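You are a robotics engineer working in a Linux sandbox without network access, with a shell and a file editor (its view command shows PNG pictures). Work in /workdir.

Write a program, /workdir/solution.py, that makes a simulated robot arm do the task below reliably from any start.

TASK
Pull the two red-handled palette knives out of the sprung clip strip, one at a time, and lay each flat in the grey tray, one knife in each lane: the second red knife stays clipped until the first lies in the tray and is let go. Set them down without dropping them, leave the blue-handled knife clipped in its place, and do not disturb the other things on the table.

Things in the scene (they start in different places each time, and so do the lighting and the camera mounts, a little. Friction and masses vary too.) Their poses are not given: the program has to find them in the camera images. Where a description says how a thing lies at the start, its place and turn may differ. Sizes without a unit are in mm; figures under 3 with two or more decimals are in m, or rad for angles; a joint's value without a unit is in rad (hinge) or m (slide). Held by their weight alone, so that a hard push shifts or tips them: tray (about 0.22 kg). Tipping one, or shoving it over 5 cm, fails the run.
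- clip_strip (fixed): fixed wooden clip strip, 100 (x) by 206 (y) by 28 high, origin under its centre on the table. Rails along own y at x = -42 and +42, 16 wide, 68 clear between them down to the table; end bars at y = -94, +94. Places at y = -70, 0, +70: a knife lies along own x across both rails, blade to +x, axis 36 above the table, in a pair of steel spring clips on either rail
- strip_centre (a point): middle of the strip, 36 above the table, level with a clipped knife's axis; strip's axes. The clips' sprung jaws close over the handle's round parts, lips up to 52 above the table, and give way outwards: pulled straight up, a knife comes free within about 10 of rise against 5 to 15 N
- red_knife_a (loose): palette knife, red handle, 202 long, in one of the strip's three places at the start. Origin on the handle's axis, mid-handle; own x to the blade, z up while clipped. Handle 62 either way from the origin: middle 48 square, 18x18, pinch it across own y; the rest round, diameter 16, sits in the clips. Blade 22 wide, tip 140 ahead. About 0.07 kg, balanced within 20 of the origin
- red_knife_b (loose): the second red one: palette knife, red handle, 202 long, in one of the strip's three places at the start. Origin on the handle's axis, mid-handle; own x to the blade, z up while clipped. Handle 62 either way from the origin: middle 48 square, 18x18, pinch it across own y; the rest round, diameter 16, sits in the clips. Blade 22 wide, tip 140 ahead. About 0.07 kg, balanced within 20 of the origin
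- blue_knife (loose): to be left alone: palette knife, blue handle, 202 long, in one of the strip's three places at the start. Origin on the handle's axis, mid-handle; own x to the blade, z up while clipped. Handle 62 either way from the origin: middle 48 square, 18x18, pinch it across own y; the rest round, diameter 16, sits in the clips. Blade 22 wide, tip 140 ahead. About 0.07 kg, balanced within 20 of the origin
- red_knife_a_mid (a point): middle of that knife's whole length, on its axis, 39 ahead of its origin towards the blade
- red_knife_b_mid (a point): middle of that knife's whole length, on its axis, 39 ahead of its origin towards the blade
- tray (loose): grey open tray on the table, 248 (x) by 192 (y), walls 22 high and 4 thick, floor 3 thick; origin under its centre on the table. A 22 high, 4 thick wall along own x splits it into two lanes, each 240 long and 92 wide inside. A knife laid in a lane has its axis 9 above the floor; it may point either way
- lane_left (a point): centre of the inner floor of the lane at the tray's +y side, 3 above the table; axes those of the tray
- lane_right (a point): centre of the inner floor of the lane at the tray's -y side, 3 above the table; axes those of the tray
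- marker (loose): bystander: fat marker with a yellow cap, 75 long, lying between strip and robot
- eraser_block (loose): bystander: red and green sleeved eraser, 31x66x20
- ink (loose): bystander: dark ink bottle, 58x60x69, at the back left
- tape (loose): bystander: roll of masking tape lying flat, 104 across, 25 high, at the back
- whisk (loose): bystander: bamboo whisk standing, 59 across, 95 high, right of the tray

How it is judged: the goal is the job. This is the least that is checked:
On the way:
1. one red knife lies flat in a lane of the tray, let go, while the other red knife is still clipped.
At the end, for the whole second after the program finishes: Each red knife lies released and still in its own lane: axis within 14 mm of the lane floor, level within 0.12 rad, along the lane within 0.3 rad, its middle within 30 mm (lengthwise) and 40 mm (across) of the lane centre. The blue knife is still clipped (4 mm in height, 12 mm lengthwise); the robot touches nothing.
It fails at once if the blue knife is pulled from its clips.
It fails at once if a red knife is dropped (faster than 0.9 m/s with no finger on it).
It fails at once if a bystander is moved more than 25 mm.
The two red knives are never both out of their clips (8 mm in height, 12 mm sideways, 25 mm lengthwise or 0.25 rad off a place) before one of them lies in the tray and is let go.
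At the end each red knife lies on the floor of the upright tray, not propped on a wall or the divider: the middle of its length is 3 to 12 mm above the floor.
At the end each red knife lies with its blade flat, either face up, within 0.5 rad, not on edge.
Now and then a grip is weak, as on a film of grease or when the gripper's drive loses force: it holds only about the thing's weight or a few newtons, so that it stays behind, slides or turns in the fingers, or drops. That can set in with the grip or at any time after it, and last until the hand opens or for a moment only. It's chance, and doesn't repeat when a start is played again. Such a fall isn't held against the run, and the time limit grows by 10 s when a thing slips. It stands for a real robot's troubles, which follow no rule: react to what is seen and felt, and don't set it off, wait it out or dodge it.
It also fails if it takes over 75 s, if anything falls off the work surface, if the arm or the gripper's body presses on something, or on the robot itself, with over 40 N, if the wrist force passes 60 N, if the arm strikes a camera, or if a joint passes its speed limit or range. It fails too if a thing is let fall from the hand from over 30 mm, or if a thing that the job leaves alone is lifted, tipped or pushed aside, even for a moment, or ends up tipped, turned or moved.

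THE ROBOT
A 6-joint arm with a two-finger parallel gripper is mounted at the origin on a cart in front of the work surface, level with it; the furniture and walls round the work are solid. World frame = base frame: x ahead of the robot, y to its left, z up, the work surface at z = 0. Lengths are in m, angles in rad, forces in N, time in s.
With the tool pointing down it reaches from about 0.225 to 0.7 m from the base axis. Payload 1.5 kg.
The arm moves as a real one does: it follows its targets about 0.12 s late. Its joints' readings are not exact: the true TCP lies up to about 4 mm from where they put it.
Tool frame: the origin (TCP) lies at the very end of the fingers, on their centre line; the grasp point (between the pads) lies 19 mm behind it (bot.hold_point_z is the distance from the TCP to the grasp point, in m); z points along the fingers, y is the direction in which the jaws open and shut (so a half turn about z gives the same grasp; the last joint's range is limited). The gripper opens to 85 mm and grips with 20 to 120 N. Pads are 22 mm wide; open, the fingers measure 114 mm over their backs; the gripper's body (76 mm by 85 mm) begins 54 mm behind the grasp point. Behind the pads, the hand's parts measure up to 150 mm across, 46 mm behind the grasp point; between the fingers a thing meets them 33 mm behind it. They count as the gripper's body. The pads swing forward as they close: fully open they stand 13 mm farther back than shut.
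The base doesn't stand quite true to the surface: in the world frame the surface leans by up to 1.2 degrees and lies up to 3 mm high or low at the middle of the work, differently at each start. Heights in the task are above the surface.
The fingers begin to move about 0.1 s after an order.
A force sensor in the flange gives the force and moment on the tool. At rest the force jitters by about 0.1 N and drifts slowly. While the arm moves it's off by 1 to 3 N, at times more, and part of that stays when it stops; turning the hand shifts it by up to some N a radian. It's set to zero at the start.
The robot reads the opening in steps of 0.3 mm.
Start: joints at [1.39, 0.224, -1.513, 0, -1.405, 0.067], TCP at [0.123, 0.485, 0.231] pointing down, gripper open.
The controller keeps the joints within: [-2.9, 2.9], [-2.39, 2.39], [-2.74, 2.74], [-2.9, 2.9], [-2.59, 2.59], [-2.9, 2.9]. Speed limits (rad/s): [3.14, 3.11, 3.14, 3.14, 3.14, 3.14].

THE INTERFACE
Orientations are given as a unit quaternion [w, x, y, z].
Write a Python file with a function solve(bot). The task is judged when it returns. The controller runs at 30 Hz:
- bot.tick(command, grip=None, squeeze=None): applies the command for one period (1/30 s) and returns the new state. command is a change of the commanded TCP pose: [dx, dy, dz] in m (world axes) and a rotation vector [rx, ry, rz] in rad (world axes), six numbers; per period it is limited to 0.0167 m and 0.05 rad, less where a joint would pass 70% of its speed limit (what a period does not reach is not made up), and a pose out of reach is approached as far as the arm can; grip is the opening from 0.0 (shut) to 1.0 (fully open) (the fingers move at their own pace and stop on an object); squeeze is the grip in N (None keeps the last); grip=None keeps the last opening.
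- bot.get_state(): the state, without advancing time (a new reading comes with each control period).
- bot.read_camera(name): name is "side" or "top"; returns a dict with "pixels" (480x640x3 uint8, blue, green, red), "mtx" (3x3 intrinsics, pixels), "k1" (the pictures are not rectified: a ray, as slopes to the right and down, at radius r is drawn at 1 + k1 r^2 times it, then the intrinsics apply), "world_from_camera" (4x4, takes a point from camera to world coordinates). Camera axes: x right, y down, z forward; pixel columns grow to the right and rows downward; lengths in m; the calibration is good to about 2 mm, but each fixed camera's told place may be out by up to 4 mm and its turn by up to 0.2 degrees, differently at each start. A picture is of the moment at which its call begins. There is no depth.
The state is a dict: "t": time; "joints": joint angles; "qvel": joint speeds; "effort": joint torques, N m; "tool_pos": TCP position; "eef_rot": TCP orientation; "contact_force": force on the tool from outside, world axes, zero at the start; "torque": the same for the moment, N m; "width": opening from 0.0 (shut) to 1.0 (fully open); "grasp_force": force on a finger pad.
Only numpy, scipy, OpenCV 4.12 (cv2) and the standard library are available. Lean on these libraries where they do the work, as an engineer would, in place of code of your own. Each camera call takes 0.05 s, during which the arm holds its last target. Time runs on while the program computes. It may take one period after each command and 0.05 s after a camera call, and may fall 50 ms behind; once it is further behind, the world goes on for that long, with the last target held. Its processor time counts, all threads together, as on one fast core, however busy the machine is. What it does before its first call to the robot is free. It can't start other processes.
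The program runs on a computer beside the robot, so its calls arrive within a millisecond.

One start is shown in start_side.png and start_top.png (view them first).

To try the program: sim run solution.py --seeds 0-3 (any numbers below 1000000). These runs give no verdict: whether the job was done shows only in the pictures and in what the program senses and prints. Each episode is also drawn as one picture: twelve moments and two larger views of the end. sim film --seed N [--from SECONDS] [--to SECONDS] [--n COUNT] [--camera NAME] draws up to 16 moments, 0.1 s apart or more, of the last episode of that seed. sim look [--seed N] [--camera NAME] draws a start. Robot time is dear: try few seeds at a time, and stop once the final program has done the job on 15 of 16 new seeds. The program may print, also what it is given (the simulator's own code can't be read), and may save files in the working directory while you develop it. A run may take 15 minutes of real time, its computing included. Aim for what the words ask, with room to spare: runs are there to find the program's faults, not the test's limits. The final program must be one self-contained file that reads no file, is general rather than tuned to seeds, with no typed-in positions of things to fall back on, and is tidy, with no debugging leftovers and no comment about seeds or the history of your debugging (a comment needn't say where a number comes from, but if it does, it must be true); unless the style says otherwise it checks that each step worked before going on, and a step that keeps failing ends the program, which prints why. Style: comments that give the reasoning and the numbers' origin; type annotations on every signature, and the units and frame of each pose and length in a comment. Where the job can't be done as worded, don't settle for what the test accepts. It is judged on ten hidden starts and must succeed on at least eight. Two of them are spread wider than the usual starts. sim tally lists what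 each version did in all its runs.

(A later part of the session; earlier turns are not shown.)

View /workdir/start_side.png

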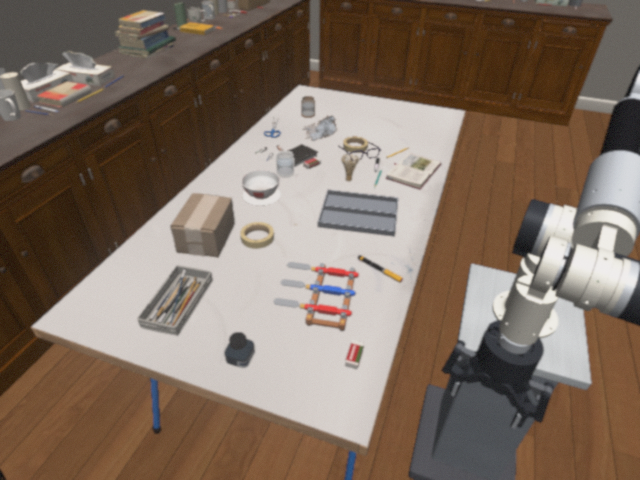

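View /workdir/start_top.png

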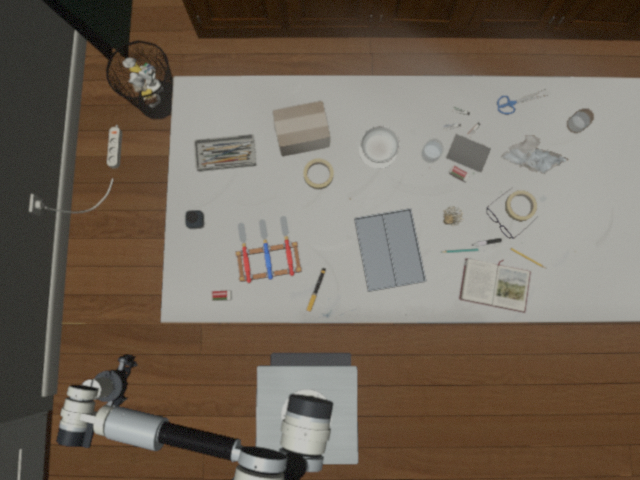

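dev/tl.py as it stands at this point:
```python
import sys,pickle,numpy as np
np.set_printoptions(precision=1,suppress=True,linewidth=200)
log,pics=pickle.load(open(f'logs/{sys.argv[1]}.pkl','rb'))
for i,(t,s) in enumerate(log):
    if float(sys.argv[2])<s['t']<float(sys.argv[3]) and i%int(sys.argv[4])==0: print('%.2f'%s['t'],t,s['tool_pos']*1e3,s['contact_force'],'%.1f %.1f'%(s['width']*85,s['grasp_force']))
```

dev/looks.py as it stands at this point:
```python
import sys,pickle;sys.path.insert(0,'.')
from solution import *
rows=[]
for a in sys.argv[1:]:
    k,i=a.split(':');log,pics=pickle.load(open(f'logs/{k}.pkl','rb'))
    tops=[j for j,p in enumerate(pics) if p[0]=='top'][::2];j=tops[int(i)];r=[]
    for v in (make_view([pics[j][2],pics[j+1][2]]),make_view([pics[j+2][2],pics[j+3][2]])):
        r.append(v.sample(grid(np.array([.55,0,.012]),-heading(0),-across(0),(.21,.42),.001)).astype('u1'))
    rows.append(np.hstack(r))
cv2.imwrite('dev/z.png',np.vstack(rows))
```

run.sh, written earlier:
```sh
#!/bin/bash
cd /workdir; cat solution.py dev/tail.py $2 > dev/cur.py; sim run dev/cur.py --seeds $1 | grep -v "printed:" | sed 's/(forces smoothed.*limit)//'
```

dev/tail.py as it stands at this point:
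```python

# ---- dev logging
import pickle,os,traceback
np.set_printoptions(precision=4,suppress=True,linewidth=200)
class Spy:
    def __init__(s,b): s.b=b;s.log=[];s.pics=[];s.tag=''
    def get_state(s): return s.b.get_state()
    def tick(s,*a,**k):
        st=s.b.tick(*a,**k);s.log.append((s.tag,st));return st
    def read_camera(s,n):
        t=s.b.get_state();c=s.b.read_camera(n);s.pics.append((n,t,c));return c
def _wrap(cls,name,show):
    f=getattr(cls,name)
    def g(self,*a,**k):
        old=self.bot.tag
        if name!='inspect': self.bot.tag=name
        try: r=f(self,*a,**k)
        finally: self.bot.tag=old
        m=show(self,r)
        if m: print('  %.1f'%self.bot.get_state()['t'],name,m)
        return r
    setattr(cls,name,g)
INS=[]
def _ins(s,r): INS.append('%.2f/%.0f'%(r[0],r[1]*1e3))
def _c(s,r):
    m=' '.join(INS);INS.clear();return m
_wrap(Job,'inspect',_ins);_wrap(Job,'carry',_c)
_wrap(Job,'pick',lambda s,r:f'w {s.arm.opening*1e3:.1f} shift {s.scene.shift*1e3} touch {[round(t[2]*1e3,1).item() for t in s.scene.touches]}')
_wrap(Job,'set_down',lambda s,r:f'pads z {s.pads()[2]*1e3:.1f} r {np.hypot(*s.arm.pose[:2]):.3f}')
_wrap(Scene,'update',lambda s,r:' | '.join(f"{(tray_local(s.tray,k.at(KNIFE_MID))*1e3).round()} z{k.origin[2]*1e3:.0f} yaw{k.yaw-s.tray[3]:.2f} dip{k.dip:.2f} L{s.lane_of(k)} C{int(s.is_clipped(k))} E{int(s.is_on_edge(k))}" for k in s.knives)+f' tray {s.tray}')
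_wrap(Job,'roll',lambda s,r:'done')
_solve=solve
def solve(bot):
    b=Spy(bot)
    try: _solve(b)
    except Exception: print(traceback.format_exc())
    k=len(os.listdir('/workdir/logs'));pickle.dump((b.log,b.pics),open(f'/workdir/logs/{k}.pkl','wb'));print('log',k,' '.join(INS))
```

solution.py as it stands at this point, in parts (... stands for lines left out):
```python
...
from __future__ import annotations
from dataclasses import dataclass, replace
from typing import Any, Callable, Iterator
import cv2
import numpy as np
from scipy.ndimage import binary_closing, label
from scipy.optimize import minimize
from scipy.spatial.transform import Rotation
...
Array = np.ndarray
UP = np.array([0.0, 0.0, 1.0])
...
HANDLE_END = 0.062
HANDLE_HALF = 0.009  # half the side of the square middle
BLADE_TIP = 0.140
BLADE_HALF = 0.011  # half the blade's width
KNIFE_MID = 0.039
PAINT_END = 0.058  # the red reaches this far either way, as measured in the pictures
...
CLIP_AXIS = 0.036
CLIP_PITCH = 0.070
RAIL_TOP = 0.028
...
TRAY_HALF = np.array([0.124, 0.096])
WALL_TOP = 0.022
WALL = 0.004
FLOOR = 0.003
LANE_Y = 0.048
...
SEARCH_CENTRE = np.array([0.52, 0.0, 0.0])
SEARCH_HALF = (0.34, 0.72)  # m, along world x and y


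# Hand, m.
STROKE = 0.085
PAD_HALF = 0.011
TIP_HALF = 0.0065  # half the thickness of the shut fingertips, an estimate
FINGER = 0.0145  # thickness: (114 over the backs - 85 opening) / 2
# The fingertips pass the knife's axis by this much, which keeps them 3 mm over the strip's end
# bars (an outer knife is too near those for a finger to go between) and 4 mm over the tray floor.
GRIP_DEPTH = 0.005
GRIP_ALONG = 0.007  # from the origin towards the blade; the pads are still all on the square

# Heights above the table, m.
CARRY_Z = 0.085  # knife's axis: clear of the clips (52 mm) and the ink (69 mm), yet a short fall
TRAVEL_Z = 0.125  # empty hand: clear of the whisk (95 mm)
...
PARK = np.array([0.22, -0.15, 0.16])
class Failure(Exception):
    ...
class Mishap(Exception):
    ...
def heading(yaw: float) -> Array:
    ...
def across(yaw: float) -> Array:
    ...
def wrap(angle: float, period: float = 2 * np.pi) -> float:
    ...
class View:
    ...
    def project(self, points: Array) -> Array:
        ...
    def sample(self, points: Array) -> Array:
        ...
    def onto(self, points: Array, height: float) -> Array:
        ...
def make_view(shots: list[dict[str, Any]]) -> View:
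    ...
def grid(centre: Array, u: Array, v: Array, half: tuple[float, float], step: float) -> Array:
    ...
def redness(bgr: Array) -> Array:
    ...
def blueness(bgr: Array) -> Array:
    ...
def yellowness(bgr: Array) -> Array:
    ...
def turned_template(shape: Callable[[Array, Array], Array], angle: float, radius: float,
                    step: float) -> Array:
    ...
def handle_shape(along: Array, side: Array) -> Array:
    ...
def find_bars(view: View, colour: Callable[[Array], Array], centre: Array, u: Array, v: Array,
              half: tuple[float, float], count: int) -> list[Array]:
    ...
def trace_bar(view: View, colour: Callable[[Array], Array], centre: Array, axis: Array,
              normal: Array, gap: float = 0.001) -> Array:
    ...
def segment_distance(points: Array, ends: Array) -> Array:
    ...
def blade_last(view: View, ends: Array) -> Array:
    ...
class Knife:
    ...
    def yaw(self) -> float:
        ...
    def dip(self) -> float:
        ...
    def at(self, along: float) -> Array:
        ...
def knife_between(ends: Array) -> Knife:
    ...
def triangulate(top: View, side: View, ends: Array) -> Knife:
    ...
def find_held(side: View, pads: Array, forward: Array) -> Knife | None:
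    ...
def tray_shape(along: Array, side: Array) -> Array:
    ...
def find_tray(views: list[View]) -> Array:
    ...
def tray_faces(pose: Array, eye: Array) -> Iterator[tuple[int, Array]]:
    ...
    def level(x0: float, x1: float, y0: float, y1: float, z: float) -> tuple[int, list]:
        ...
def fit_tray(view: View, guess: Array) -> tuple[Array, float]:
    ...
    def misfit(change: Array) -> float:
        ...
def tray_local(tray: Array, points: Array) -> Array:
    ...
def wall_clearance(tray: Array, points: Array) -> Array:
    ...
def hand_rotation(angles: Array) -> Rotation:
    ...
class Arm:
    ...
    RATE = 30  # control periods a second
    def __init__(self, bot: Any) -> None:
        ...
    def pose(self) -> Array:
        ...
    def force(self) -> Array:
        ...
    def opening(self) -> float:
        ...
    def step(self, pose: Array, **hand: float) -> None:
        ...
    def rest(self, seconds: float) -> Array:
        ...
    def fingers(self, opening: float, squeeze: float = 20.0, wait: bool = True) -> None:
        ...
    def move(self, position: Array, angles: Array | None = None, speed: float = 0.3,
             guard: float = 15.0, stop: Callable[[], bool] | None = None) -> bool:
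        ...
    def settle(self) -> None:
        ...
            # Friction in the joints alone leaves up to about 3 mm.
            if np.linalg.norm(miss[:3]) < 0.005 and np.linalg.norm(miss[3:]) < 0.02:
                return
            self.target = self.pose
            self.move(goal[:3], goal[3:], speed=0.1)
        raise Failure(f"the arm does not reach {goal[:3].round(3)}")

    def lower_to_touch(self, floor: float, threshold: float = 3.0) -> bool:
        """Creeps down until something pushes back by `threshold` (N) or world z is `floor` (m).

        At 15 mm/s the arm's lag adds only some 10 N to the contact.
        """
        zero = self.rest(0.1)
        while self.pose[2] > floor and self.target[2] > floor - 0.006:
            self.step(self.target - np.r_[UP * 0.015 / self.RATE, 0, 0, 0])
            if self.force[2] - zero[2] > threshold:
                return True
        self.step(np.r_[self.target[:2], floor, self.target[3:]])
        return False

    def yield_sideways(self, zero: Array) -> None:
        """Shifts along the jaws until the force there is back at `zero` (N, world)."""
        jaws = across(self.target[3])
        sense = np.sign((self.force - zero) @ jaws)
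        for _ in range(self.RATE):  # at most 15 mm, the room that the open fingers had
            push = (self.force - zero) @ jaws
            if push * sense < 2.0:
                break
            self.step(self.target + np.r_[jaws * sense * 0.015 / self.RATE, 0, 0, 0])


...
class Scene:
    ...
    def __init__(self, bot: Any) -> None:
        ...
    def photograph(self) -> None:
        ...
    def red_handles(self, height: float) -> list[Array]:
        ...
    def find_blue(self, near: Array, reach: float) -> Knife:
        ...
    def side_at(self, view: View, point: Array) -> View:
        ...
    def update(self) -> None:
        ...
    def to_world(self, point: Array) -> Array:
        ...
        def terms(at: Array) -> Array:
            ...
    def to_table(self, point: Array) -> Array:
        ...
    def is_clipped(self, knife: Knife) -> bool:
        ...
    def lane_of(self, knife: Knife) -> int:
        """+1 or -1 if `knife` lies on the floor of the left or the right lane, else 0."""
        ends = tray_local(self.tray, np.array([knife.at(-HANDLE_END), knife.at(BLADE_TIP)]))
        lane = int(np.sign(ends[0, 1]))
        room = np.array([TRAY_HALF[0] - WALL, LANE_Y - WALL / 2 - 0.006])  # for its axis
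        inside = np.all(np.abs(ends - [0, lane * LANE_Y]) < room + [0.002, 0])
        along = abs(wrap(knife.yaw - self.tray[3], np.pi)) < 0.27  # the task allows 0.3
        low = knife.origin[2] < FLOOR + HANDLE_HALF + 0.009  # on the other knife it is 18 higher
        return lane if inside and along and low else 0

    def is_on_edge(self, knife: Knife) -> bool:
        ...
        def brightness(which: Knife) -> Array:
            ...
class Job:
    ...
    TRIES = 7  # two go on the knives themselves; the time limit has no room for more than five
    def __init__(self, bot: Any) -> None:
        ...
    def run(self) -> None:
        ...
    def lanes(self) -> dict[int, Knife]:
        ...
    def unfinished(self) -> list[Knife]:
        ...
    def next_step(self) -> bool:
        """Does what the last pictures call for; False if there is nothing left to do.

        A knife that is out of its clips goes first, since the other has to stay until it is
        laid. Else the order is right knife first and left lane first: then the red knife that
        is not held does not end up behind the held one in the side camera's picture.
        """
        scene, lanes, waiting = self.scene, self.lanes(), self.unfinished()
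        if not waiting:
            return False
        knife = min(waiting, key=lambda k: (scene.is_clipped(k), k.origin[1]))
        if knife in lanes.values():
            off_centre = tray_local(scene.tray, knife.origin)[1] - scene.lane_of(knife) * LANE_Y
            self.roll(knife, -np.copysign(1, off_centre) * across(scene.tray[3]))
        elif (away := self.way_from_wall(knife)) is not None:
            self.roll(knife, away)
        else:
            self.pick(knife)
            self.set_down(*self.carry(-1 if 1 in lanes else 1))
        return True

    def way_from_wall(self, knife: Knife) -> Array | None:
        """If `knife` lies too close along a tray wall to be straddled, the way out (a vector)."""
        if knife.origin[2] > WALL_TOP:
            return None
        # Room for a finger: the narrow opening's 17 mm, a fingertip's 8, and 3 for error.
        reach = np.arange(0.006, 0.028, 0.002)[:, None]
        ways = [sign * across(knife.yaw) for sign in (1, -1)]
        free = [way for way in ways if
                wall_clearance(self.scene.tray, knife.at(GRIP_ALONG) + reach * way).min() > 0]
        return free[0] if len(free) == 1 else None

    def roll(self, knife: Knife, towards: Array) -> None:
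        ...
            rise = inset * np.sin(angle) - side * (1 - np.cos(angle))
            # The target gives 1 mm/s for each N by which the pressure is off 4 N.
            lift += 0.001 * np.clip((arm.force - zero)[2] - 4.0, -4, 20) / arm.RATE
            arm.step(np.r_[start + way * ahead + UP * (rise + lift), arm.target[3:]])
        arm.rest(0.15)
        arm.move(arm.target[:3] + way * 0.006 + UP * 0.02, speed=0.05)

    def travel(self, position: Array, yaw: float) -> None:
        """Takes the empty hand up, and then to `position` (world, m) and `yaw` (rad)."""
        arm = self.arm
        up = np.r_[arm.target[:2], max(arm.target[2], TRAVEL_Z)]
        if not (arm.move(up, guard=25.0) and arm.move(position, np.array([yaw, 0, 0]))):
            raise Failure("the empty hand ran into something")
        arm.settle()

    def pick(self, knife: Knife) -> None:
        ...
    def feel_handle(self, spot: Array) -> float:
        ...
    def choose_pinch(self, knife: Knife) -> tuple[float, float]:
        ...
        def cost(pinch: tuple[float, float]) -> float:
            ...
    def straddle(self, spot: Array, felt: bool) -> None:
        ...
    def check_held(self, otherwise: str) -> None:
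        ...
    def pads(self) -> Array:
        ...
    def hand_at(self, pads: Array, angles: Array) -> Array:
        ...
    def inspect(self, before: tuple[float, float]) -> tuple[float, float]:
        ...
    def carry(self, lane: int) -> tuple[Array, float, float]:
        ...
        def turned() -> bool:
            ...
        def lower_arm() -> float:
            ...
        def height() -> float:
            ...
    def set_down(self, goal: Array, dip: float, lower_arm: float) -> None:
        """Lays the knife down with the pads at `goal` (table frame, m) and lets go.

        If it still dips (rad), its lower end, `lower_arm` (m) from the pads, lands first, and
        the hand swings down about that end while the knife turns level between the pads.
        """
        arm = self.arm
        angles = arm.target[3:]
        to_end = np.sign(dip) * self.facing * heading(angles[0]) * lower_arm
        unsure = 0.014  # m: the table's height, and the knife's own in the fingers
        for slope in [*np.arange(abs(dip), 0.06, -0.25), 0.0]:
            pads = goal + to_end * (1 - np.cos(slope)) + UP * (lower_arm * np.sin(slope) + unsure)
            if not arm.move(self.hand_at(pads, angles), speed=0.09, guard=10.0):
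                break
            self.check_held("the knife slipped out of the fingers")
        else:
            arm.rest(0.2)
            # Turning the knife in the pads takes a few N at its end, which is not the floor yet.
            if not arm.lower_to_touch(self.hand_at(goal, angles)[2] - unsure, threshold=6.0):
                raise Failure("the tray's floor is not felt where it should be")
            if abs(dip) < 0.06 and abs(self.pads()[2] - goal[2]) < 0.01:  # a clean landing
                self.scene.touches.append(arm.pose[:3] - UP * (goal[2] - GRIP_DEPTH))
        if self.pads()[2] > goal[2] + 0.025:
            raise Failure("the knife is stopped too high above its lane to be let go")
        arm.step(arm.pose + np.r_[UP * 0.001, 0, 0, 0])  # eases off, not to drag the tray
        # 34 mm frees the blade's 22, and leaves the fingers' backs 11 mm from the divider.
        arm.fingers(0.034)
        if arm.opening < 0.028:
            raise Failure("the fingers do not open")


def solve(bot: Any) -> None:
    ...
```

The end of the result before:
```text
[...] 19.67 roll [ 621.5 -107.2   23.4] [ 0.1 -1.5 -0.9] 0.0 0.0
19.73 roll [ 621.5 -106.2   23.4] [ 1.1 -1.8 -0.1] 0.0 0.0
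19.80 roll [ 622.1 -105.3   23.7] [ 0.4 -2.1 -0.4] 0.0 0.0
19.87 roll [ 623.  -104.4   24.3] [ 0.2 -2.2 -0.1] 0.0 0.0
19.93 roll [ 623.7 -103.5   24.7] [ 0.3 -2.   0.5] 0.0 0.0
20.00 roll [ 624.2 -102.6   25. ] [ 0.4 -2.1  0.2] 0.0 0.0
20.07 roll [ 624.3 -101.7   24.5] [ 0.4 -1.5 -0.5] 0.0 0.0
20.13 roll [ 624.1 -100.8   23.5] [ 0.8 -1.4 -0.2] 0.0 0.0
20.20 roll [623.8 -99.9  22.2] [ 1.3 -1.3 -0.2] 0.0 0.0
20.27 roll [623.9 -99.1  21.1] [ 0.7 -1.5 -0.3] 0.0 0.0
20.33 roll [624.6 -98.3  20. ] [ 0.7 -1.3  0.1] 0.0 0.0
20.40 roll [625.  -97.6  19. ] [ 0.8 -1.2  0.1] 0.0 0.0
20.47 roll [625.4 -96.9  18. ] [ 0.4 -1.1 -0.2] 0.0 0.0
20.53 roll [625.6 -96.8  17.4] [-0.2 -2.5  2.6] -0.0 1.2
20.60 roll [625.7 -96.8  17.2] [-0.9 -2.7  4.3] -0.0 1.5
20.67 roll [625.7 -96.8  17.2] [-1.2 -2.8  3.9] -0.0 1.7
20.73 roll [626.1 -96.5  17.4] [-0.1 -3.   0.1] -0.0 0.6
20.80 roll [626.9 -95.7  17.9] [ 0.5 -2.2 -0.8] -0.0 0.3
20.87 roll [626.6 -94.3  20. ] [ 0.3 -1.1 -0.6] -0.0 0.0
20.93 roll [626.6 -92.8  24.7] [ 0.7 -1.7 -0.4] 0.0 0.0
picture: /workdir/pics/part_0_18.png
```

```bash
cd /workdir; python3 - <<'E'
s=open('solution.py').read()
a=s.index("        if knife in lanes.values():");b=s.index("    def way_from_wall")
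s=s[:a]+'''        lane = scene.lane_of(knife)
        off_centre = tray_local(scene.tray, knife.origin)[1] - lane * LANE_Y
        if knife in lanes.values() and abs(off_centre) < 0.009:  # room for leaning fingers
            self.turn_flat(knife, lane)
        elif (way := self.way_from_wall(knife)) is not None:
            self.drag(knife, way)
        else:
            self.pick(knife)
            self.set_down(*self.carry(1 if lanes.get(1, knife) is knife else -1))
        return True

'''+s[b:]
a=s.index("    def roll(");b=s.index("    def travel(")
s=s[:a]+'''    def drag(self, knife: Knife, way: Array) -> None:
        """Presses shut fingertips on a lying `knife` and slides it along the level vector `way`."""
        arm = self.arm
        top = self.scene.to_world(knife.at(GRIP_ALONG) + UP * HANDLE_HALF + way * 0.002)
        arm.fingers(0.0, wait=False)
        self.travel(np.r_[top[:2], TRAVEL_Z], wrap(knife.yaw, np.pi))
        arm.move(top + UP * 0.010, speed=0.12, guard=6.0)
        arm.rest(0.2)
        if not arm.lower_to_touch(top[2] - 0.010):
            raise Mishap("no handle is felt where it was seen")
        arm.move(arm.target[:3] + way * 0.025, speed=0.025, guard=25.0)  # a finger's room and more
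        arm.rest(0.15)

    def turn_flat(self, knife: Knife, lane: int) -> None:
        """Rolls a `knife` that stands on edge in the middle of `lane` onto its face.

        Pinched by its round part with the hand leaning outwards, and set down with the hand
        leaning inwards, it has turned 1.03 rad; from 0.79 on it tips the rest of the way. The
        leans are as large as the floor (at the pinch) and the divider (at the release) allow.
        """
        arm, scene = self.arm, self.scene
        along = 0.041  # m: the middle of the round part on the blade's side
        yaw = scene.tray[3] + wrap(knife.yaw - scene.tray[3], np.pi)
        outwards = np.array([yaw, 0, -0.38 * lane])
        inwards = np.array([scene.tray[3], 0, 0.65 * lane])
        spot = scene.to_world(knife.at(along))
        arm.fingers(0.032, wait=False)
        self.travel(np.r_[spot[:2], TRAVEL_Z], yaw)
        arm.move(spot + UP * 0.030, outwards, speed=0.15, guard=8.0)
        arm.move(spot + UP * 0.008, speed=0.05, guard=6.0)
        # The lower fingertip meets the floor; nearly shut, the pads get past the handle's axis.
        for opening in (0.021, 0.0):
            arm.rest(0.2)
            if not arm.lower_to_touch(spot[2] - 0.015):
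                raise Mishap("the tray's floor is not felt beside the knife")
            arm.ease_off()
            arm.fingers(opening, squeeze=40.0)
        self.check_held("the fingers missed the round part")

        goal = scene.tray[:3] + lane * (LANE_Y + 0.004) * across(scene.tray[3])  # it tips inwards
        goal += np.sign(knife.axis @ heading(yaw)) * (along - KNIFE_MID) * heading(scene.tray[3])
        goal = scene.to_world(goal + UP * (FLOOR + HANDLE_HALF))
        arm.move(arm.target[:3] + UP * 0.020, guard=25.0)
        arm.move(goal + UP * 0.025, inwards)
        self.check_held("the knife slipped out of the fingers")
        arm.move(goal + UP * 0.010, speed=0.05, guard=6.0)
        arm.rest(0.2)
        if not arm.lower_to_touch(goal[2] - 0.012):
            raise Failure("the tray's floor is not felt where it should be")
        arm.ease_off()
        # The hand shifts as it opens, so that the lower finger does not dig into the floor.
        tool = hand_rotation(inwards).as_matrix()
        upper_jaw = tool[:, 1] * np.sign(tool[2, 1])
        start, shut = arm.target, arm.opening
        for gap in np.linspace(0, 0.012, 15):
            arm.step(start + np.r_[upper_jaw * gap / 2, 0, 0, 0], grip=(shut + gap) / STROKE)
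        arm.rest(0.2)
        arm.move(arm.target[:3] - tool[:, 2] * 0.03, speed=0.05, guard=25.0)

'''+s[b:]
s=s.replace("TIP_HALF = 0.0065  # half the thickness of the shut fingertips, an estimate\n","")
s=s.replace("        arm.step(arm.pose + np.r_[UP * 0.001, 0, 0, 0])  # eases off, not to drag the tray\n","        arm.ease_off()  # or the opening fingers may drag the tray\n")
s=s.replace('''    def yield_sideways(''','''    def ease_off(self) -> None:
        """Takes the pressure off what the hand has just been lowered onto."""
        self.step(np.r_[self.target[:2], self.pose[2] + 0.001, self.target[3:]])
        self.rest(0.1)

    def yield_sideways(''')
open('solution.py','w').write(s)
t=open('dev/tail.py').read()
t=t.replace("_wrap(Job,'roll',lambda s,r:'done')","_wrap(Job,'turn_flat',lambda s,r:'done');_wrap(Job,'drag',lambda s,r:'done')")
open('dev/tail.py','w').write(t)
E
cat > dev/inj16.py <<'E'
E
dev/run.sh 14-16 dev/inj_drop.py
```

```text
seed 14: ran (52.49 s, 1.41 s of it while the program computed)
  peaks : {'wrist_N': 21.68, 'joint_speed': 0.56}
      8.6 pick w 16.0 shift [ 0.3265 -1.464   0.    ] touch [-0.5]
      inject drop at 0
    9.1 s: the knife slipped out of the fingers; looking again
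      11.4 update [-68. 283.] z48 yaw-0.02 dip-0.00 L0 C0 E1 | [-67. 353.] z37 yaw-0.02 dip-0.01 L0 C1 E0 tray [ 0.6157 -0.1386  0.      0.239 ]
      17.8 pick w 16.3 shift [ 0.3265 -1.464   0.    ] touch [-0.5]
      19.2 carry -0.01/9 -0.01/9 -0.01/9 -0.01/7 -0.01/8 -0.01/8
      21.8 set_down pads z 11.6 r 0.585
      24.4 update [ 0. 48.] z13 yaw-0.00 dip-0.03 L1 C0 E1 | [-66. 356.] z37 yaw-0.02 dip-0.01 L0 C1 E0 tray [ 0.6165 -0.1406  0.      0.2432]
      34.0 turn_flat done
      36.7 update [ 0. 62.] z12 yaw0.16 dip-0.03 L1 C0 E0 | [-67. 360.] z37 yaw-0.02 dip-0.01 L0 C1 E0 tray [ 0.6173 -0.1453  0.      0.2392]
      44.1 pick w 16.0 shift [ 0.7671 -3.4149  0.    ] touch [-0.5, -0.3, -1.1]
      46.3 carry -0.01/9 -0.01/9 -0.01/9 -0.01/9 -0.01/8 -0.01/7 -0.01/7
      48.5 set_down pads z 13.8 r 0.630
      51.1 update [ 0. 62.] z12 yaw0.16 dip-0.03 L1 C0 E0 | [ -1. -44.] z13 yaw0.01 dip-0.03 L-1 C0 E0 tray [ 0.6173 -0.1453  0.      0.2392]
    Both red knives lie in their lanes.
    log 20 
seed 15: ran (18.35 s, 0.65 s of it while the program computed)
  peaks : {'wrist_N': 31.55, 'joint_speed': 0.42}
      8.8 pick w 16.0 shift [-0.8011 -2.8911  0.    ] touch [2.7]
      inject drop at 0.6
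    10.2 s: the knife slipped out of the fingers; looking again
      12.4 update [  6. 113.] z13 yaw-0.04 dip-0.01 L0 C0 E0 | [ 58. 364.] z37 yaw-0.51 dip0.01 L0 C1 E0 tray [ 0.5818 -0.1314  0.      0.2447]
      16.9 drag done
    Stopped: the empty hand ran into something.
    log 18 -0.02/7 0.03/4 0.02/5 -0.02/7
seed 16: ran (43.07 s, 1.1 s of it while the program computed)
  peaks : {'wrist_N': 26.08, 'joint_speed': 0.41}
      8.8 pick w 15.7 shift [0.5907 6.4731 0.    ] touch [2.8]
      inject drop at 0.45
    10.5 s: the knife slipped out of the fingers; looking again
      12.6 update [ 82. 555.] z36 yaw-0.36 dip-0.00 L0 C1 E0 | [ 18. 146.] z11 yaw0.29 dip0.01 L0 C0 E0 tray [ 0.5447 -0.1964  0.      0.2736]
      20.2 pick w 16.3 shift [0.5907 6.4731 0.    ] touch [2.8]
      21.1 carry 0.00/4 -0.00/8 -0.00/4 0.26/-12 0.01/9 -0.03/9 0.00/9
      23.5 set_down pads z 12.0 r 0.527
      25.9 update [ 85. 556.] z36 yaw-0.37 dip-0.00 L0 C1 E0 | [ 0. 48.] z14 yaw-0.00 dip0.01 L1 C0 E0 tray [ 0.5456 -0.1983  0.      0.2788]
      34.0 pick w 16.0 shift [0.1887 1.9911 0.    ] touch [2.8, 2.6, 2.1]
      37.1 carry -0.03/11 -0.03/10 0.02/8 0.01/8 0.00/8 -0.03/11 -0.01/9 -0.01/9 -0.00/10
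      39.3 set_down pads z 14.4 r 0.585
      41.8 update [ 1. 48.] z14 yaw0.00 dip0.01 L1 C0 E0 | [  0. -48.] z16 yaw-0.00 dip0.01 L-1 C0 E0 tray [ 0.5453 -0.1982  0.      0.2771]
    Both red knives lie in their lanes.
    log 19 
seed 14 drawn, picture: /workdir/pics/film_34_14.png
seed 15 drawn, picture: /workdir/pics/film_34_15.png
seed 16 drawn, picture: /workdir/pics/film_34_16.png
3 run
```

```bash
cd /workdir; python3 dev/tl.py 20 27 34.2 3; echo; python3 dev/tl.py 18 15.4 18 2;echo;  python3 dev/tl.py 19 22.8 23.9 1; sim film --seed 14 --from 27.5 --to 34.5 --n 12; python3 dev/looks.py 20:2 20:3 18:1 19:1
```

View /workdir/dev/z.png

```text
27.10 turn_flat [609.  -94.2  37.1] [ 0.2 -0.2  0.5] 32.0 0.0
27.20 turn_flat [608.1 -94.2  29.3] [ 0.  -0.4 -0.1] 32.0 0.0
27.30 turn_flat [607.4 -94.2  24.1] [ 0.5  0.3 -0.2] 32.0 0.0
27.40 turn_flat [607.5 -94.2  22.9] [ 0.2  0.1 -0.3] 32.0 0.0
27.50 turn_flat [607.7 -94.2  22.9] [0.2 0.5 0.5] 32.0 0.0
27.60 turn_flat [607.8 -94.2  22.9] [ 0.2  0.5 -0.1] 32.0 0.0
27.70 turn_flat [608.1 -94.2  22.7] [ 0.  -0.   0.3] 32.0 0.0
27.80 turn_flat [607.7 -94.2  20.9] [-0.9  0.7  0.1] 32.0 0.0
27.90 turn_flat [607.5 -94.1  19.1] [-0.5  0.6  0.2] 32.0 0.0
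28.00 turn_flat [607.6 -94.1  17.6] [ 0.   0.3 -0. ] 32.0 0.0
28.10 turn_flat [607.6 -94.1  16.1] [-0.   0.1  0.6] 32.0 0.0
28.20 turn_flat [607.6 -94.1  14.6] [-0.1  0.6  0. ] 32.0 0.0
28.30 turn_flat [607.7 -94.2  13.6] [-2.1  2.6  9.9] 32.0 4.9
28.40 turn_flat [607.8 -94.2  13.6] [-2.3  2.9 10.1] 32.0 4.8
28.50 turn_flat [607.8 -94.2  13.6] [-1.8  2.7 10. ] 32.0 4.8
28.60 turn_flat [607.6 -94.3  13.4] [-0.2  0.3  0.5] 21.1 0.0
28.70 turn_flat [607.6 -94.3  13.4] [-0.4  0.4  0.6] 21.1 0.0
28.80 turn_flat [607.6 -94.3  13.4] [-0.3  0.1 -0. ] 21.1 0.0
28.90 turn_flat [607.6 -94.3  13.4] [-0.1  0.4  0.8] 21.1 0.0
29.00 turn_flat [607.6 -94.3  13.4] [-0.1  0.2  0.1] 21.1 0.0
29.10 turn_flat [607.7 -94.3  13.6] [-0.1  0.2  0.5] 21.1 0.0
29.20 turn_flat [607.8 -94.3  13.7] [-0.1  0.1  0.3] 21.1 0.0
29.30 turn_flat [607.8 -94.3  13.7] [-0.1 -0.3  0.3] 21.1 0.0
29.40 turn_flat [607.8 -94.3  13.7] [-0.3  0.1  0.6] 21.1 0.0
29.50 turn_flat [608.2 -94.   13.1] [-0.4  0.2  0.6] 21.1 0.0
29.60 turn_flat [608.4 -93.9  12. ] [-2.6  2.2 18.9] 21.1 9.2
29.70 turn_flat [608.4 -93.9  12.1] [-2.   1.5 13.1] 21.1 6.5
29.80 turn_flat [608.3 -93.8  12. ] [-0.7  3.2  1.9] 17.4 4.5
29.90 turn_flat [608.4 -94.   12.2] [-0.   0.1  9.3] 14.3 37.1
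30.00 turn_flat [608.4 -94.   12.2] [0.  0.1 9.3] 14.3 37.1
30.10 turn_flat [608.  -94.1  12.5] [-0.5  0.5 -0.1] 14.3 37.2
30.20 turn_flat [605.5 -94.2  16.7] [ 0.   0.3 -1.6] 14.3 37.2
30.30 turn_flat [604.4 -94.6  25.4] [-0.9  0.1 -1.3] 14.3 37.2
30.40 turn_flat [605.6 -94.1  31.3] [-0.5  0.1 -0.3] 14.3 37.2
30.50 turn_flat [605.9 -93.5  32.4] [-0.5 -0.  -1.2] 14.3 37.2
30.60 turn_flat [605.7 -93.1  33.1] [-0.3  0.3 -1.5] 14.3 37.2
30.70 turn_flat [606.5 -93.   36.5] [ 0.   0.4 -0.4] 14.3 37.3
30.80 turn_flat [607.2 -93.   38.6] [-0.   0.1 -1.3] 14.3 37.3
30.90 turn_flat [607.1 -92.9  39.2] [-0.5  1.  -0.8] 14.3 37.3
31.00 turn_flat [607.2 -92.8  39.8] [-0.6  1.3 -0.3] 14.3 37.4
31.10 turn_flat [607.4 -92.6  40.3] [-0.7  0.8 -0.8] 14.3 37.4
31.20 turn_flat [607.5 -92.5  40.6] [-0.6  1.8 -0.6] 14.3 37.4
31.30 turn_flat [607.6 -92.3  40.7] [-0.4  1.8 -1. ] 14.3 37.4
31.40 turn_flat [607.6 -92.3  40.6] [-0.6  1.2 -0.7] 14.3 37.4
31.50 turn_flat [607.5 -92.3  40.3] [-0.9  0.9  0.2] 14.3 37.5
31.60 turn_flat [607.3 -92.4  39.7] [-0.7  1.  -0.5] 14.3 37.5
31.70 turn_flat [607.  -92.   38.4] [0.  1.1 0.4] 14.3 37.5
31.80 turn_flat [606.2 -91.   34.2] [-0.4  1.3 -0.7] 14.3 37.5
31.90 turn_flat [604.6 -90.3  27.7] [-0.5  1.2 -0.8] 14.3 37.5
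32.00 turn_flat [604.9 -90.4  23.3] [-0.5  1.3 -1.2] 14.3 37.5
32.10 turn_flat [605.3 -90.5  22.6] [-0.7  0.8 -0.1] 14.3 37.5
32.20 turn_flat [606.  -90.8  22.8] [-0.7  0.5 -0.4] 14.3 37.5
32.30 turn_flat [606.3 -90.9  22.5] [-0.6  1.  -0.5] 14.3 37.5
32.40 turn_flat [606.3 -90.9  20.9] [-0.6  1.5 -0.2] 14.3 37.5
32.50 turn_flat [606.4 -90.6  19.4] [-0.3  1.4  1. ] 14.3 37.2
32.60 turn_flat [606.4 -90.4  18. ] [-0.8  2.   3.4] 14.0 40.6
32.70 turn_flat [606.3 -90.3  17.5] [-0.3  1.4  4. ] 14.0 40.8
32.80 turn_flat [606.3 -90.3  17.5] [-0.4  1.   3.8] 14.0 40.8
32.90 turn_flat [606.3 -90.3  17.5] [-0.1 -0.2  1.5] 15.0 22.1
33.00 turn_flat [606.5 -90.4  18.3] [ 0.1  1.  -0.4] 17.4 0.0
33.10 turn_flat [607.1 -90.6  20.9] [-0.3  1.1 -0.2] 19.7 0.0
33.20 turn_flat [606.  -90.2  22.3] [-0.6  1.5 -0.1] 22.5 0.0
33.30 turn_flat [605.5 -89.1  22.9] [-0.3  1.1  0.1] 24.8 0.0
33.40 turn_flat [605.3 -87.8  23.3] [-0.5  0.6 -0.1] 25.9 0.0
33.50 turn_flat [605.2 -87.1  23.3] [-0.2  1.1 -0.1] 25.9 0.1
33.60 turn_flat [605.3 -87.   23.3] [-0.3  1.  -0. ] 25.9 0.0
33.70 turn_flat [605.1 -87.   24.6] [-0.6  1.1 -0.3] 25.9 0.0
33.80 turn_flat [606.8 -89.   31.2] [-0.6  0.8 -0.2] 25.9 0.0
33.90 turn_flat [609.1 -94.   38.9] [-0.6  0.7 -0.1] 25.9 0.0
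34.00 turn_flat [610.4 -99.   45.2] [0.6 1.5 0.6] 25.9 0.0
34.10  [ 610.9 -102.6   48.9] [-0.5  1.4  0.6] 25.9 0.0

15.42 drag [527.8 -27.9  31.5] [ 1.7 -2.2  0.9] 0.0 0.0
15.48 drag [527.7 -27.9  30.3] [ 1.1 -2.4  1. ] 0.0 0.0
15.55 drag [527.6 -27.9  29.1] [ 1.3 -1.9  0.7] 0.0 0.0
15.62 drag [527.6 -27.9  28. ] [ 1.3 -2.1  0.6] 0.0 0.0
15.68 drag [527.6 -27.9  27. ] [ 1.4 -2.3  0.4] 0.0 0.0
15.75 drag [527.6 -27.9  26. ] [ 1.5 -2.1  0.1] 0.0 0.0
15.82 drag [527.6 -27.9  25. ] [ 1.4 -1.7  0.4] 0.0 0.0
15.88 drag [527.6 -27.9  24. ] [ 1.4 -1.9  0.5] 0.0 0.0
15.95 drag [527.6 -27.9  23. ] [ 1.5 -2.5  1. ] 0.0 0.0
16.02 drag [527.6 -27.9  22. ] [ 1.  -2.4  0.8] 0.0 0.0
16.08 drag [527.6 -27.9  20.9] [ 1.1 -1.4  0.6] 0.0 0.0
16.15 drag [527.6 -27.9  19.9] [ 1.3 -1.6  0.6] 0.0 0.0
16.22 drag [527.6 -27.9  18.9] [ 1.4 -1.6  0.5] 0.0 0.0
16.28 drag [527.6 -27.9  18. ] [ 0.5 -1.3  4.6] 0.0 2.7
16.35 drag [527.6 -27.9  17.9] [-2.6 -1.  18. ] 0.0 8.7
16.42 drag [527.6 -27.8  17.9] [-3.  -2.3 17.2] 0.0 8.3
16.48 drag [527.7 -27.8  17.9] [-3.8 -4.8 15.9] 0.0 7.8
16.55 drag [527.8 -27.4  17.9] [-2.9 -6.6 17.3] 0.0 8.5
16.62 drag [527.9 -27.1  17.9] [-3.  -9.4 23. ] 0.0 11.5
16.68 drag [528.  -26.2  17.8] [ -3.1 -11.5  29.3] 0.0 14.2
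16.75 drag [528.  -25.5  17.8] [ -3.1 -10.7  30.5] 0.0 15.0
16.82 drag [528.  -25.7  17.8] [-2.2 -7.3 27.8] 0.0 13.5
16.88  [528.  -25.8  17.8] [-2.1 -5.8 26. ] 0.0 13.0
16.95  [528.  -25.8  17.8] [-2.3 -5.2 26.2] 0.0 12.9
17.02  [527.9 -25.7  18.4] [ 1.6 -1.8 -0.2] 0.0 0.0

22.83 set_down [ 504.1 -154.3   11.9] [-3.1  2.2 -0.6] 16.3 71.4
22.87 set_down [ 504.1 -154.3   11.4] [-2.9  1.8 -0.7] 16.3 71.4
22.90 set_down [ 504.1 -154.3   10.9] [-3.3  1.6 -0.2] 16.3 71.4
22.93 set_down [ 504.1 -154.3   10.4] [-3.2  1.5 -0.7] 16.3 71.4
22.97 set_down [ 504.1 -154.3    9.9] [-3.5  1.7 -0.1] 16.3 71.4
23.00 set_down [ 504.2 -154.3    9.6] [-6.3  2.5 10.1] 16.3 77.1
23.03 set_down [ 504.2 -154.3    9.5] [-7.1  3.1 19.1] 16.3 80.0
23.07 set_down [ 504.2 -154.3    9.5] [-7.   3.3 18.8] 16.3 80.0
23.10 set_down [ 504.2 -154.3    9.5] [-6.8  3.2 19.1] 16.3 80.0
23.13 set_down [ 504.2 -154.3    9.5] [-7.3  3.3 19.5] 16.3 80.0
23.17 set_down [ 504.2 -154.3    9.5] [-7.   3.3 19.5] 16.3 80.0
23.20 set_down [ 504.2 -154.3    9.5] [-7.1  3.1 19.3] 16.3 80.0
23.23 set_down [ 504.2 -154.3    9.5] [-6.9  3.4 19.1] 16.3 80.0
23.27 set_down [ 504.  -154.2    9.3] [-6.1  5.2  6.9] 19.7 3.3
23.30 set_down [ 504.  -154.3    9.3] [-4.2  0.8 -0.2] 24.5 0.0
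23.33 set_down [ 504.  -154.3    9.3] [-3.   1.2  0.6] 29.6 0.0
23.37 set_down [ 504.  -154.3    9.3] [-3.1  1.7  0.4] 33.4 0.0
23.40 set_down [ 504.  -154.3    9.3] [-2.9  1.5  0.1] 34.0 0.0
23.43 set_down [ 504.  -154.3    9.3] [-3.2  1.3  0.2] 34.0 0.0
23.47 set_down [ 504.  -154.3    9.3] [-2.8  1.6  0.5] 34.0 0.0
23.50 set_down [ 504.  -154.3    9.3] [-2.6  1.6  0.2] 34.0 0.0
23.53 set_down [ 504.  -154.3    9.3] [-2.9  1.1  0.3] 34.0 0.0
23.57  [ 504.  -154.3    9.3] [-2.9  1.5  0.2] 34.0 0.0
23.60  [ 504.  -154.3    9.3] [-3.3  1.7  0.4] 34.0 0.0
23.63  [ 504.  -154.3    9.3] [-2.7  1.2 -0.2] 34.0 0.0
23.67  [ 503.5 -154.2    9.8] [-2.2  1.2 -0.4] 34.0 0.0
23.70  [ 502.6 -154.    11.2] [-2.5  1.1 -0.8] 34.0 0.0
23.73  [ 501.6 -153.8   13.5] [-3.5  1.6 -1.1] 34.0 0.0
23.77  [ 500.6 -153.5   16.9] [-4.   1.4 -0.8] 34.0 0.0
23.80  [ 499.8 -153.3   21.5] [-4.2  1.8 -1.1] 34.0 0.0
23.83  [ 499.5 -153.2   27.2] [-3.2  2.3 -0.9] 34.0 0.0
23.87  [ 499.8 -153.3   33.9] [-2.5  1.7 -0.9] 34.0 0.0
picture: /workdir/pics/part_1_14.png
```

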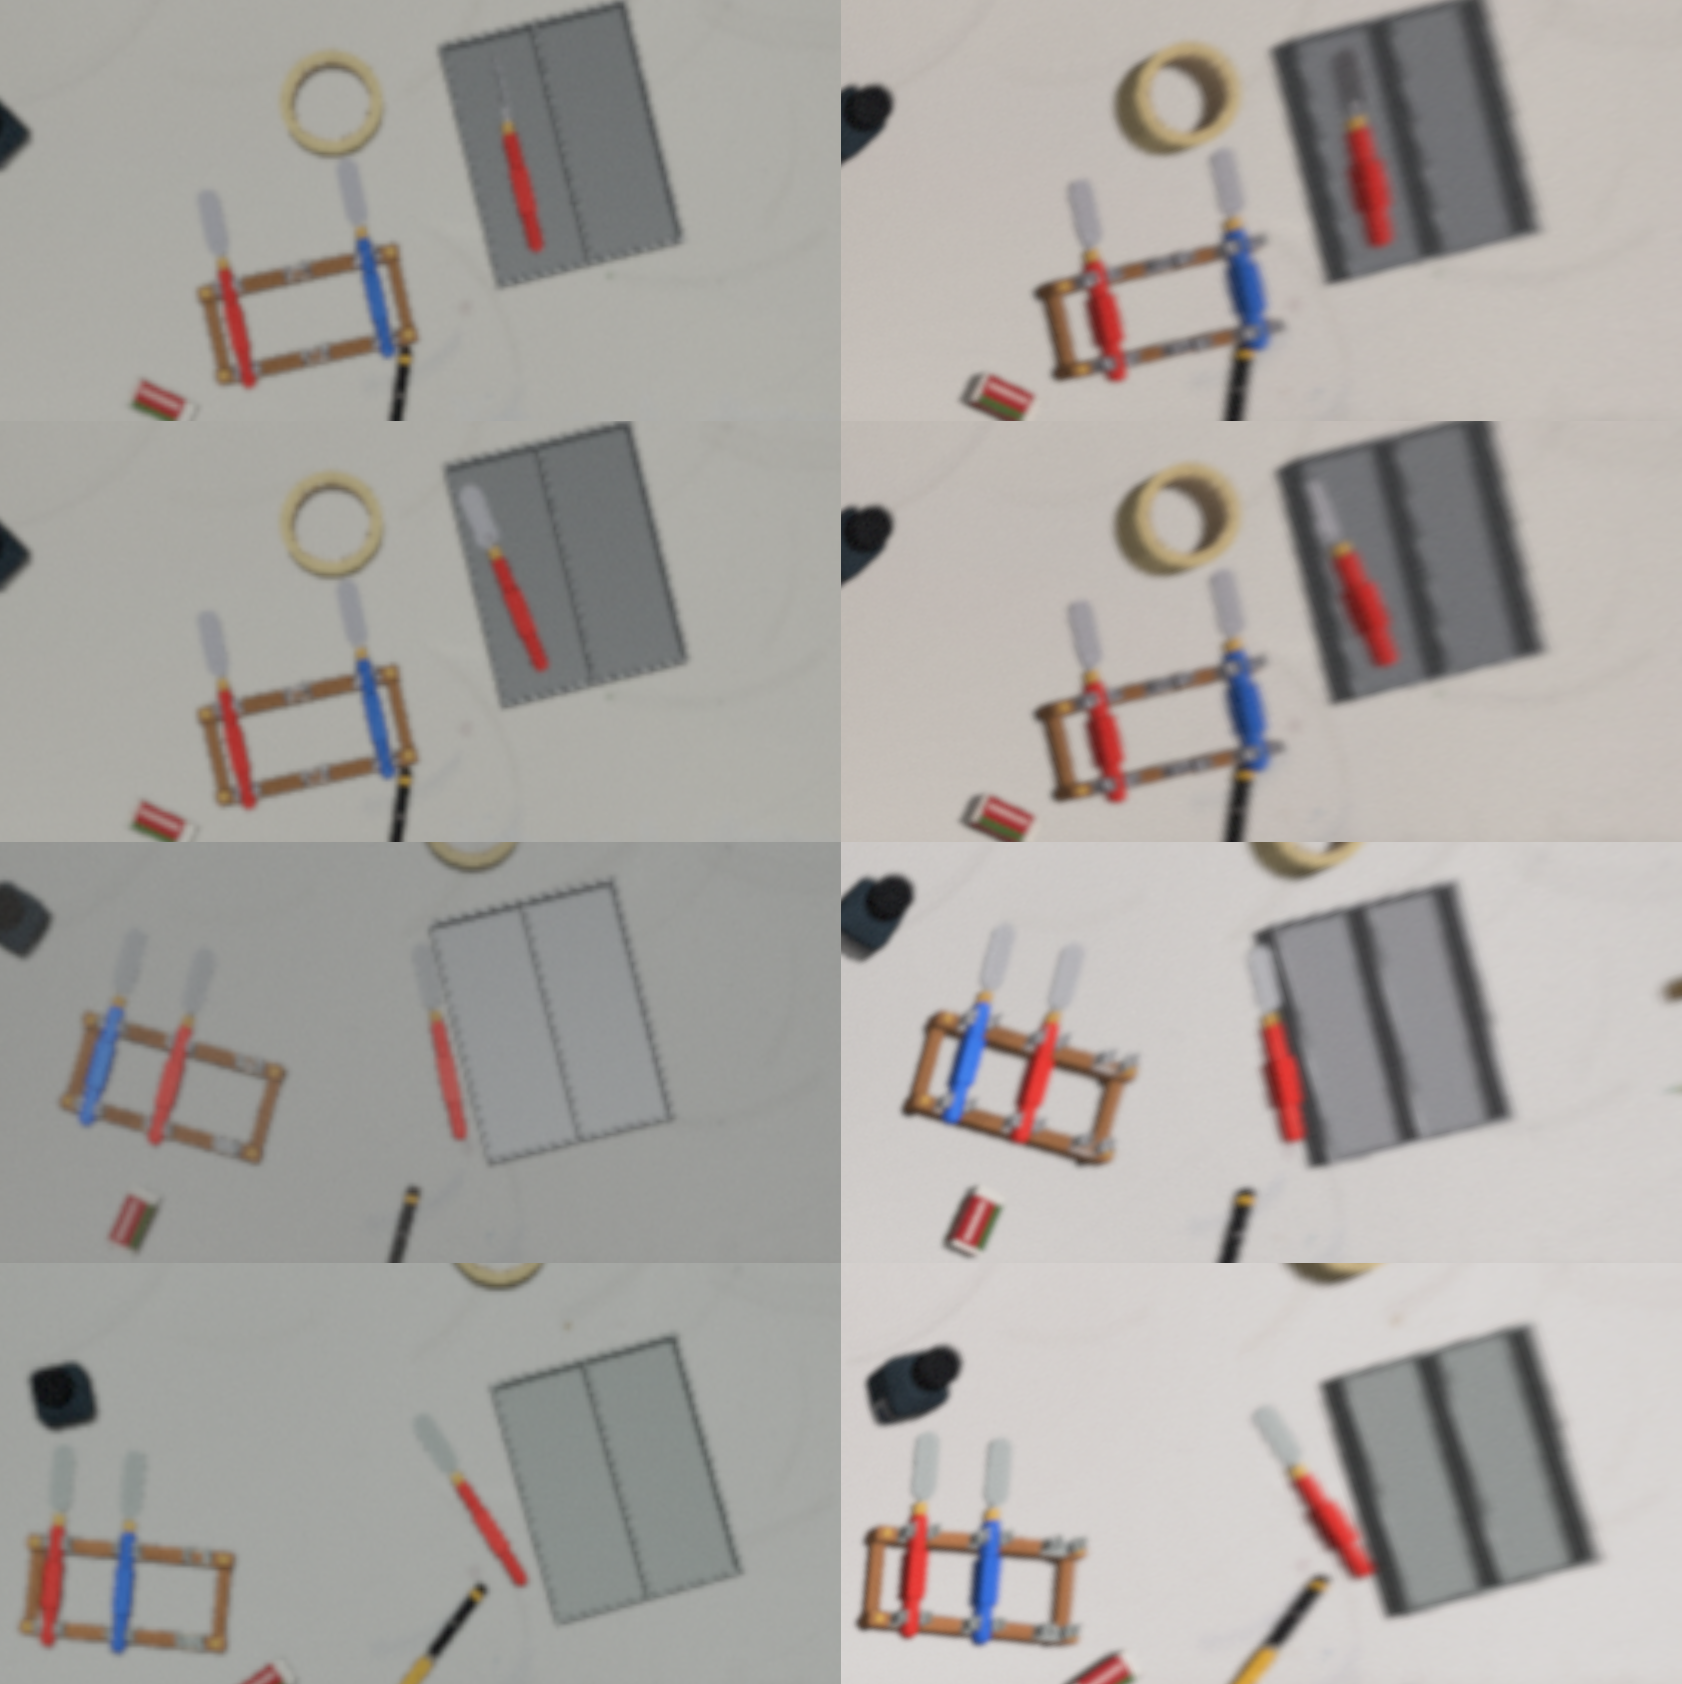

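```bash
cd /workdir; python3 - <<'E'
s=open('solution.py').read()
a=s.index("    def lower_to_touch(");b=s.index("    def yield_sideways")
s=s[:a]+'''    def lower_to_touch(self, floor: float, threshold: float = 3.0,
                       ease_off: bool = False) -> bool:
        """Creeps down until something pushes back by `threshold` (N) or world z is `floor` (m).

        At 15 mm/s the arm's lag adds some 15 N to the contact. With `ease_off` that pressure is
        taken away again, so that moving fingers do not drag the tray with them.
        """
        zero = self.rest(0.1)
        creep = np.r_[UP * 0.015 / self.RATE, 0, 0, 0]
        while self.force[2] - zero[2] < threshold:
            if self.pose[2] < floor or self.target[2] < floor - 0.006:
                self.step(np.r_[self.target[:2], floor, self.target[3:]])
                return False
            self.step(self.target - creep)
        if ease_off:
            contact = np.r_[self.target[:2], self.pose[2], self.target[3:]]
            # Friction in the joints holds the arm until the target is some mm the other way.
            for count in range(15):
                self.step(contact + count * creep)
                if count > 3 and self.force[2] - zero[2] < 2.0:
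                    break
            self.step(contact + creep)
        return True

'''+s[b:]
s=s.replace('''unsure, threshold=6.0):''','''unsure, 6.0, ease_off=True):''')
s=s.replace("        arm.ease_off()  # or the opening fingers may drag the tray\n","")
s=s.replace('''spot[2] - 0.015):
                raise Mishap("the tray's floor is not felt beside the knife")
            arm.ease_off()
''','''spot[2] - 0.015, ease_off=True):
                raise Mishap("the tray's floor is not felt beside the knife")
''').replace('''goal[2] - 0.012):
            raise Failure("the tray's floor is not felt where it should be")
        arm.ease_off()
''','''goal[2] - 0.012, 6.0, ease_off=True):
            raise Failure("the tray's floor is not felt where it should be")
''')
s=s.replace("-0.38 * lane","-0.30 * lane").replace("0.65 * lane","0.72 * lane").replace("turned 1.03 rad","turned 1.02 rad")
s=s.replace('''        """Presses shut fingertips on a lying `knife` and slides it along the level vector `way`."""
''','''        """Presses shut fingertips on a lying `knife` and slides it along the level vector `way`.

        The pads' width goes across the handle, since a narrower contact makes it roll and jam.
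        They are set 5 mm towards `way` to miss the wall, which stands higher than the handle.
        """
''').replace("way * 0.002)","way * 0.005)").replace('''        self.travel(np.r_[top[:2], TRAVEL_Z], wrap(knife.yaw, np.pi))
        arm.move(top + UP * 0.010''','''        bearing = np.arctan2(top[1], top[0])
        self.travel(np.r_[top[:2], TRAVEL_Z], bearing + wrap(knife.yaw + np.pi / 2 - bearing, np.pi))
        arm.move(top + UP * 0.010''').replace("way * 0.025, speed=0.025, guard=25.0)  # a finger's room and more","way * 0.022, speed=0.025, guard=25.0)  # a finger's room and more")
s=s.replace("arm.move(up, guard=25.0)","arm.move(up, guard=45.0)")
s=s.replace("< 0.27  # the task allows 0.3","< 0.25  # the task allows 0.3")
open('solution.py','w').write(s)
E
cat > dev/inj_wall.py <<'E'

# lay the first knife down close beside the tray's left wall (outside), or on edge in the lane
_carry=Job.carry;DONE=[]
def carry(self,lane):
    if DONE: return _carry(self,lane)
    DONE.append(1);arm=self.arm;tr=self.scene.tray
    g=tr[:3]+across(tr[3])*0.113-heading(tr[3])*0.03;ang=np.array([tr[3],0,0])
    arm.move(self.hand_at(g+UP*.085,ang),ang);arm.settle()
    arm.move(self.hand_at(g+UP*.033,ang),speed=.05);arm.rest(.3);arm.fingers(.024)
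    raise Mishap('injected')
Job.carry=carry
E
dev/run.sh 20-21 dev/inj_wall.py; dev/run.sh 14 dev/inj_drop.py
```

```text
seed 20: ran (59.43 s, 2.12 s of it while the program computed)
  peaks : {'wrist_N': 38.67, 'joint_speed': 0.44}
      9.2 pick w 16.0 shift [-0.1163  6.499   0.    ] touch [2.4]
    12.2 s: injected; looking again
      14.5 update [169. 448.] z35 yaw0.03 dip-0.01 L0 C1 E0 | [ -1. 107.] z10 yaw0.04 dip-0.01 L0 C0 E0 tray [ 0.4874 -0.2479  0.     -0.0158]
      19.3 drag done
      22.6 update [168. 448.] z35 yaw0.04 dip-0.01 L0 C1 E0 | [  1. 111.] z10 yaw0.03 dip-0.03 L0 C0 E0 tray [ 0.4873 -0.2478  0.     -0.0181]
      27.4 drag done
      30.7 update [168. 448.] z35 yaw0.04 dip-0.01 L0 C1 E0 | [  2. 117.] z11 yaw0.04 dip-0.01 L0 C0 E0 tray [ 0.4872 -0.248   0.     -0.0191]
      35.5 drag done
      38.8 update [168. 448.] z35 yaw0.03 dip-0.01 L0 C1 E0 | [  4. 121.] z10 yaw0.04 dip-0.00 L0 C0 E0 tray [ 0.4872 -0.2479  0.     -0.0176]
      43.7 drag done
      46.9 update [169. 448.] z35 yaw0.03 dip-0.01 L0 C1 E0 | [  6. 128.] z9 yaw0.05 dip-0.00 L0 C0 E0 tray [ 0.4872 -0.248   0.     -0.0164]
    50.4 s: something is in the way of the fingers; looking again
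      52.8 update [170. 448.] z35 yaw0.03 dip-0.01 L0 C1 E0 | [  6. 128.] z9 yaw0.05 dip-0.00 L0 C0 E0 tray [ 0.4873 -0.2481  0.     -0.015 ]
    55.7 s: something is in the way of the fingers; looking again
      58.1 update [170. 448.] z35 yaw0.03 dip-0.01 L0 C1 E0 | [  6. 128.] z9 yaw0.05 dip-0.00 L0 C0 E0 tray [ 0.4874 -0.2487  0.     -0.0144]
    Stopped: the knives are not both flat in their lanes after 7 tries.
    log 22 
seed 21: ran (53.44 s, 1.41 s of it while the program computed)
  peaks : {'wrist_N': 33.43, 'joint_speed': 0.44}
      9.0 pick w 16.0 shift [-0.8574 -3.3934  0.    ] touch [2.5]
    11.8 s: injected; looking again
      14.3 update [  7. 116.] z11 yaw0.11 dip0.01 L0 C0 E0 | [ 61. 389.] z35 yaw-0.21 dip0.03 L0 C1 E0 tray [ 0.5707 -0.2439  0.     -0.0343]
      19.4 drag done
      22.6 update [  8. 135.] z9 yaw0.11 dip-0.00 L0 C0 E0 | [ 62. 389.] z35 yaw-0.21 dip0.03 L0 C1 E0 tray [ 0.5705 -0.2441  0.     -0.0326]
      30.2 pick w 16.0 shift [-0.8574 -3.3934  0.    ] touch [2.5]
      31.2 carry 0.01/20 -0.00/18 0.02/16
      34.0 set_down pads z 12.3 r 0.583
      36.4 update [ 1. 46.] z14 yaw-0.01 dip0.01 L1 C0 E0 | [ 62. 389.] z35 yaw-0.21 dip0.03 L0 C1 E0 tray [ 0.5705 -0.2441  0.     -0.0326]
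      44.0 pick w 16.0 shift [-1.5846 -6.3039  0.    ] touch [2.5, 2.7, 1.8]
      47.0 carry 0.05/26 0.04/26 -0.01/22 0.03/18 0.02/12 0.01/8 0.02/7 0.03/7 0.01/6
      49.6 set_down pads z 14.5 r 0.609
      52.1 update [ -4. -47.] z16 yaw0.01 dip0.03 L-1 C0 E0 | [ 1. 45.] z14 yaw-0.02 dip0.01 L1 C0 E0 tray [ 0.5705 -0.2441  0.     -0.0326]
    Both red knives lie in their lanes.
    log 21 
seed 20 drawn, picture: /workdir/pics/film_36_20.png
seed 21 drawn, picture: /workdir/pics/film_36_21.png
2 run
seed 14: ran (40.78 s, 1.08 s of it while the program computed)
  peaks : {'wrist_N': 19.98, 'joint_speed': 0.42}
      8.8 pick w 15.7 shift [ 1.0885 -4.8801  0.    ] touch [-0.5]
      inject drop at 0
    9.4 s: the knife slipped out of the fingers; looking again
      11.6 update [-66. 283.] z49 yaw-0.02 dip-0.01 L0 C0 E0 | [-67. 353.] z37 yaw-0.02 dip-0.01 L0 C1 E0 tray [ 0.6157 -0.1386  0.      0.239 ]
      17.9 pick w 18.7 shift [ 1.0885 -4.8801  0.    ] touch [-0.5]
      19.4 carry -0.01/7 -0.00/9 -0.02/8 -0.01/7 -0.01/8 -0.01/7
      22.2 set_down pads z 12.6 r 0.584
      24.7 update [-1. 43.] z13 yaw0.01 dip-0.03 L1 C0 E0 | [-67. 353.] z37 yaw-0.02 dip-0.01 L0 C1 E0 tray [ 0.6157 -0.1386  0.      0.239 ]
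      31.9 pick w 16.0 shift [ 1.0885 -4.8801  0.    ] touch [-0.5, 2.7, -1.1]
      34.1 carry -0.01/9 -0.01/9 -0.02/9 -0.01/9 -0.01/8 -0.01/6
      36.9 set_down pads z 12.9 r 0.626
      39.5 update [ -3. -45.] z13 yaw-0.00 dip-0.03 L-1 C0 E0 | [-1. 43.] z13 yaw0.01 dip-0.03 L1 C0 E0 tray [ 0.6159 -0.1387  0.      0.2388]
    Both red knives lie in their lanes.
    log 23 
seed 14 drawn, picture: /workdir/pics/film_37_14.png
1 run
```

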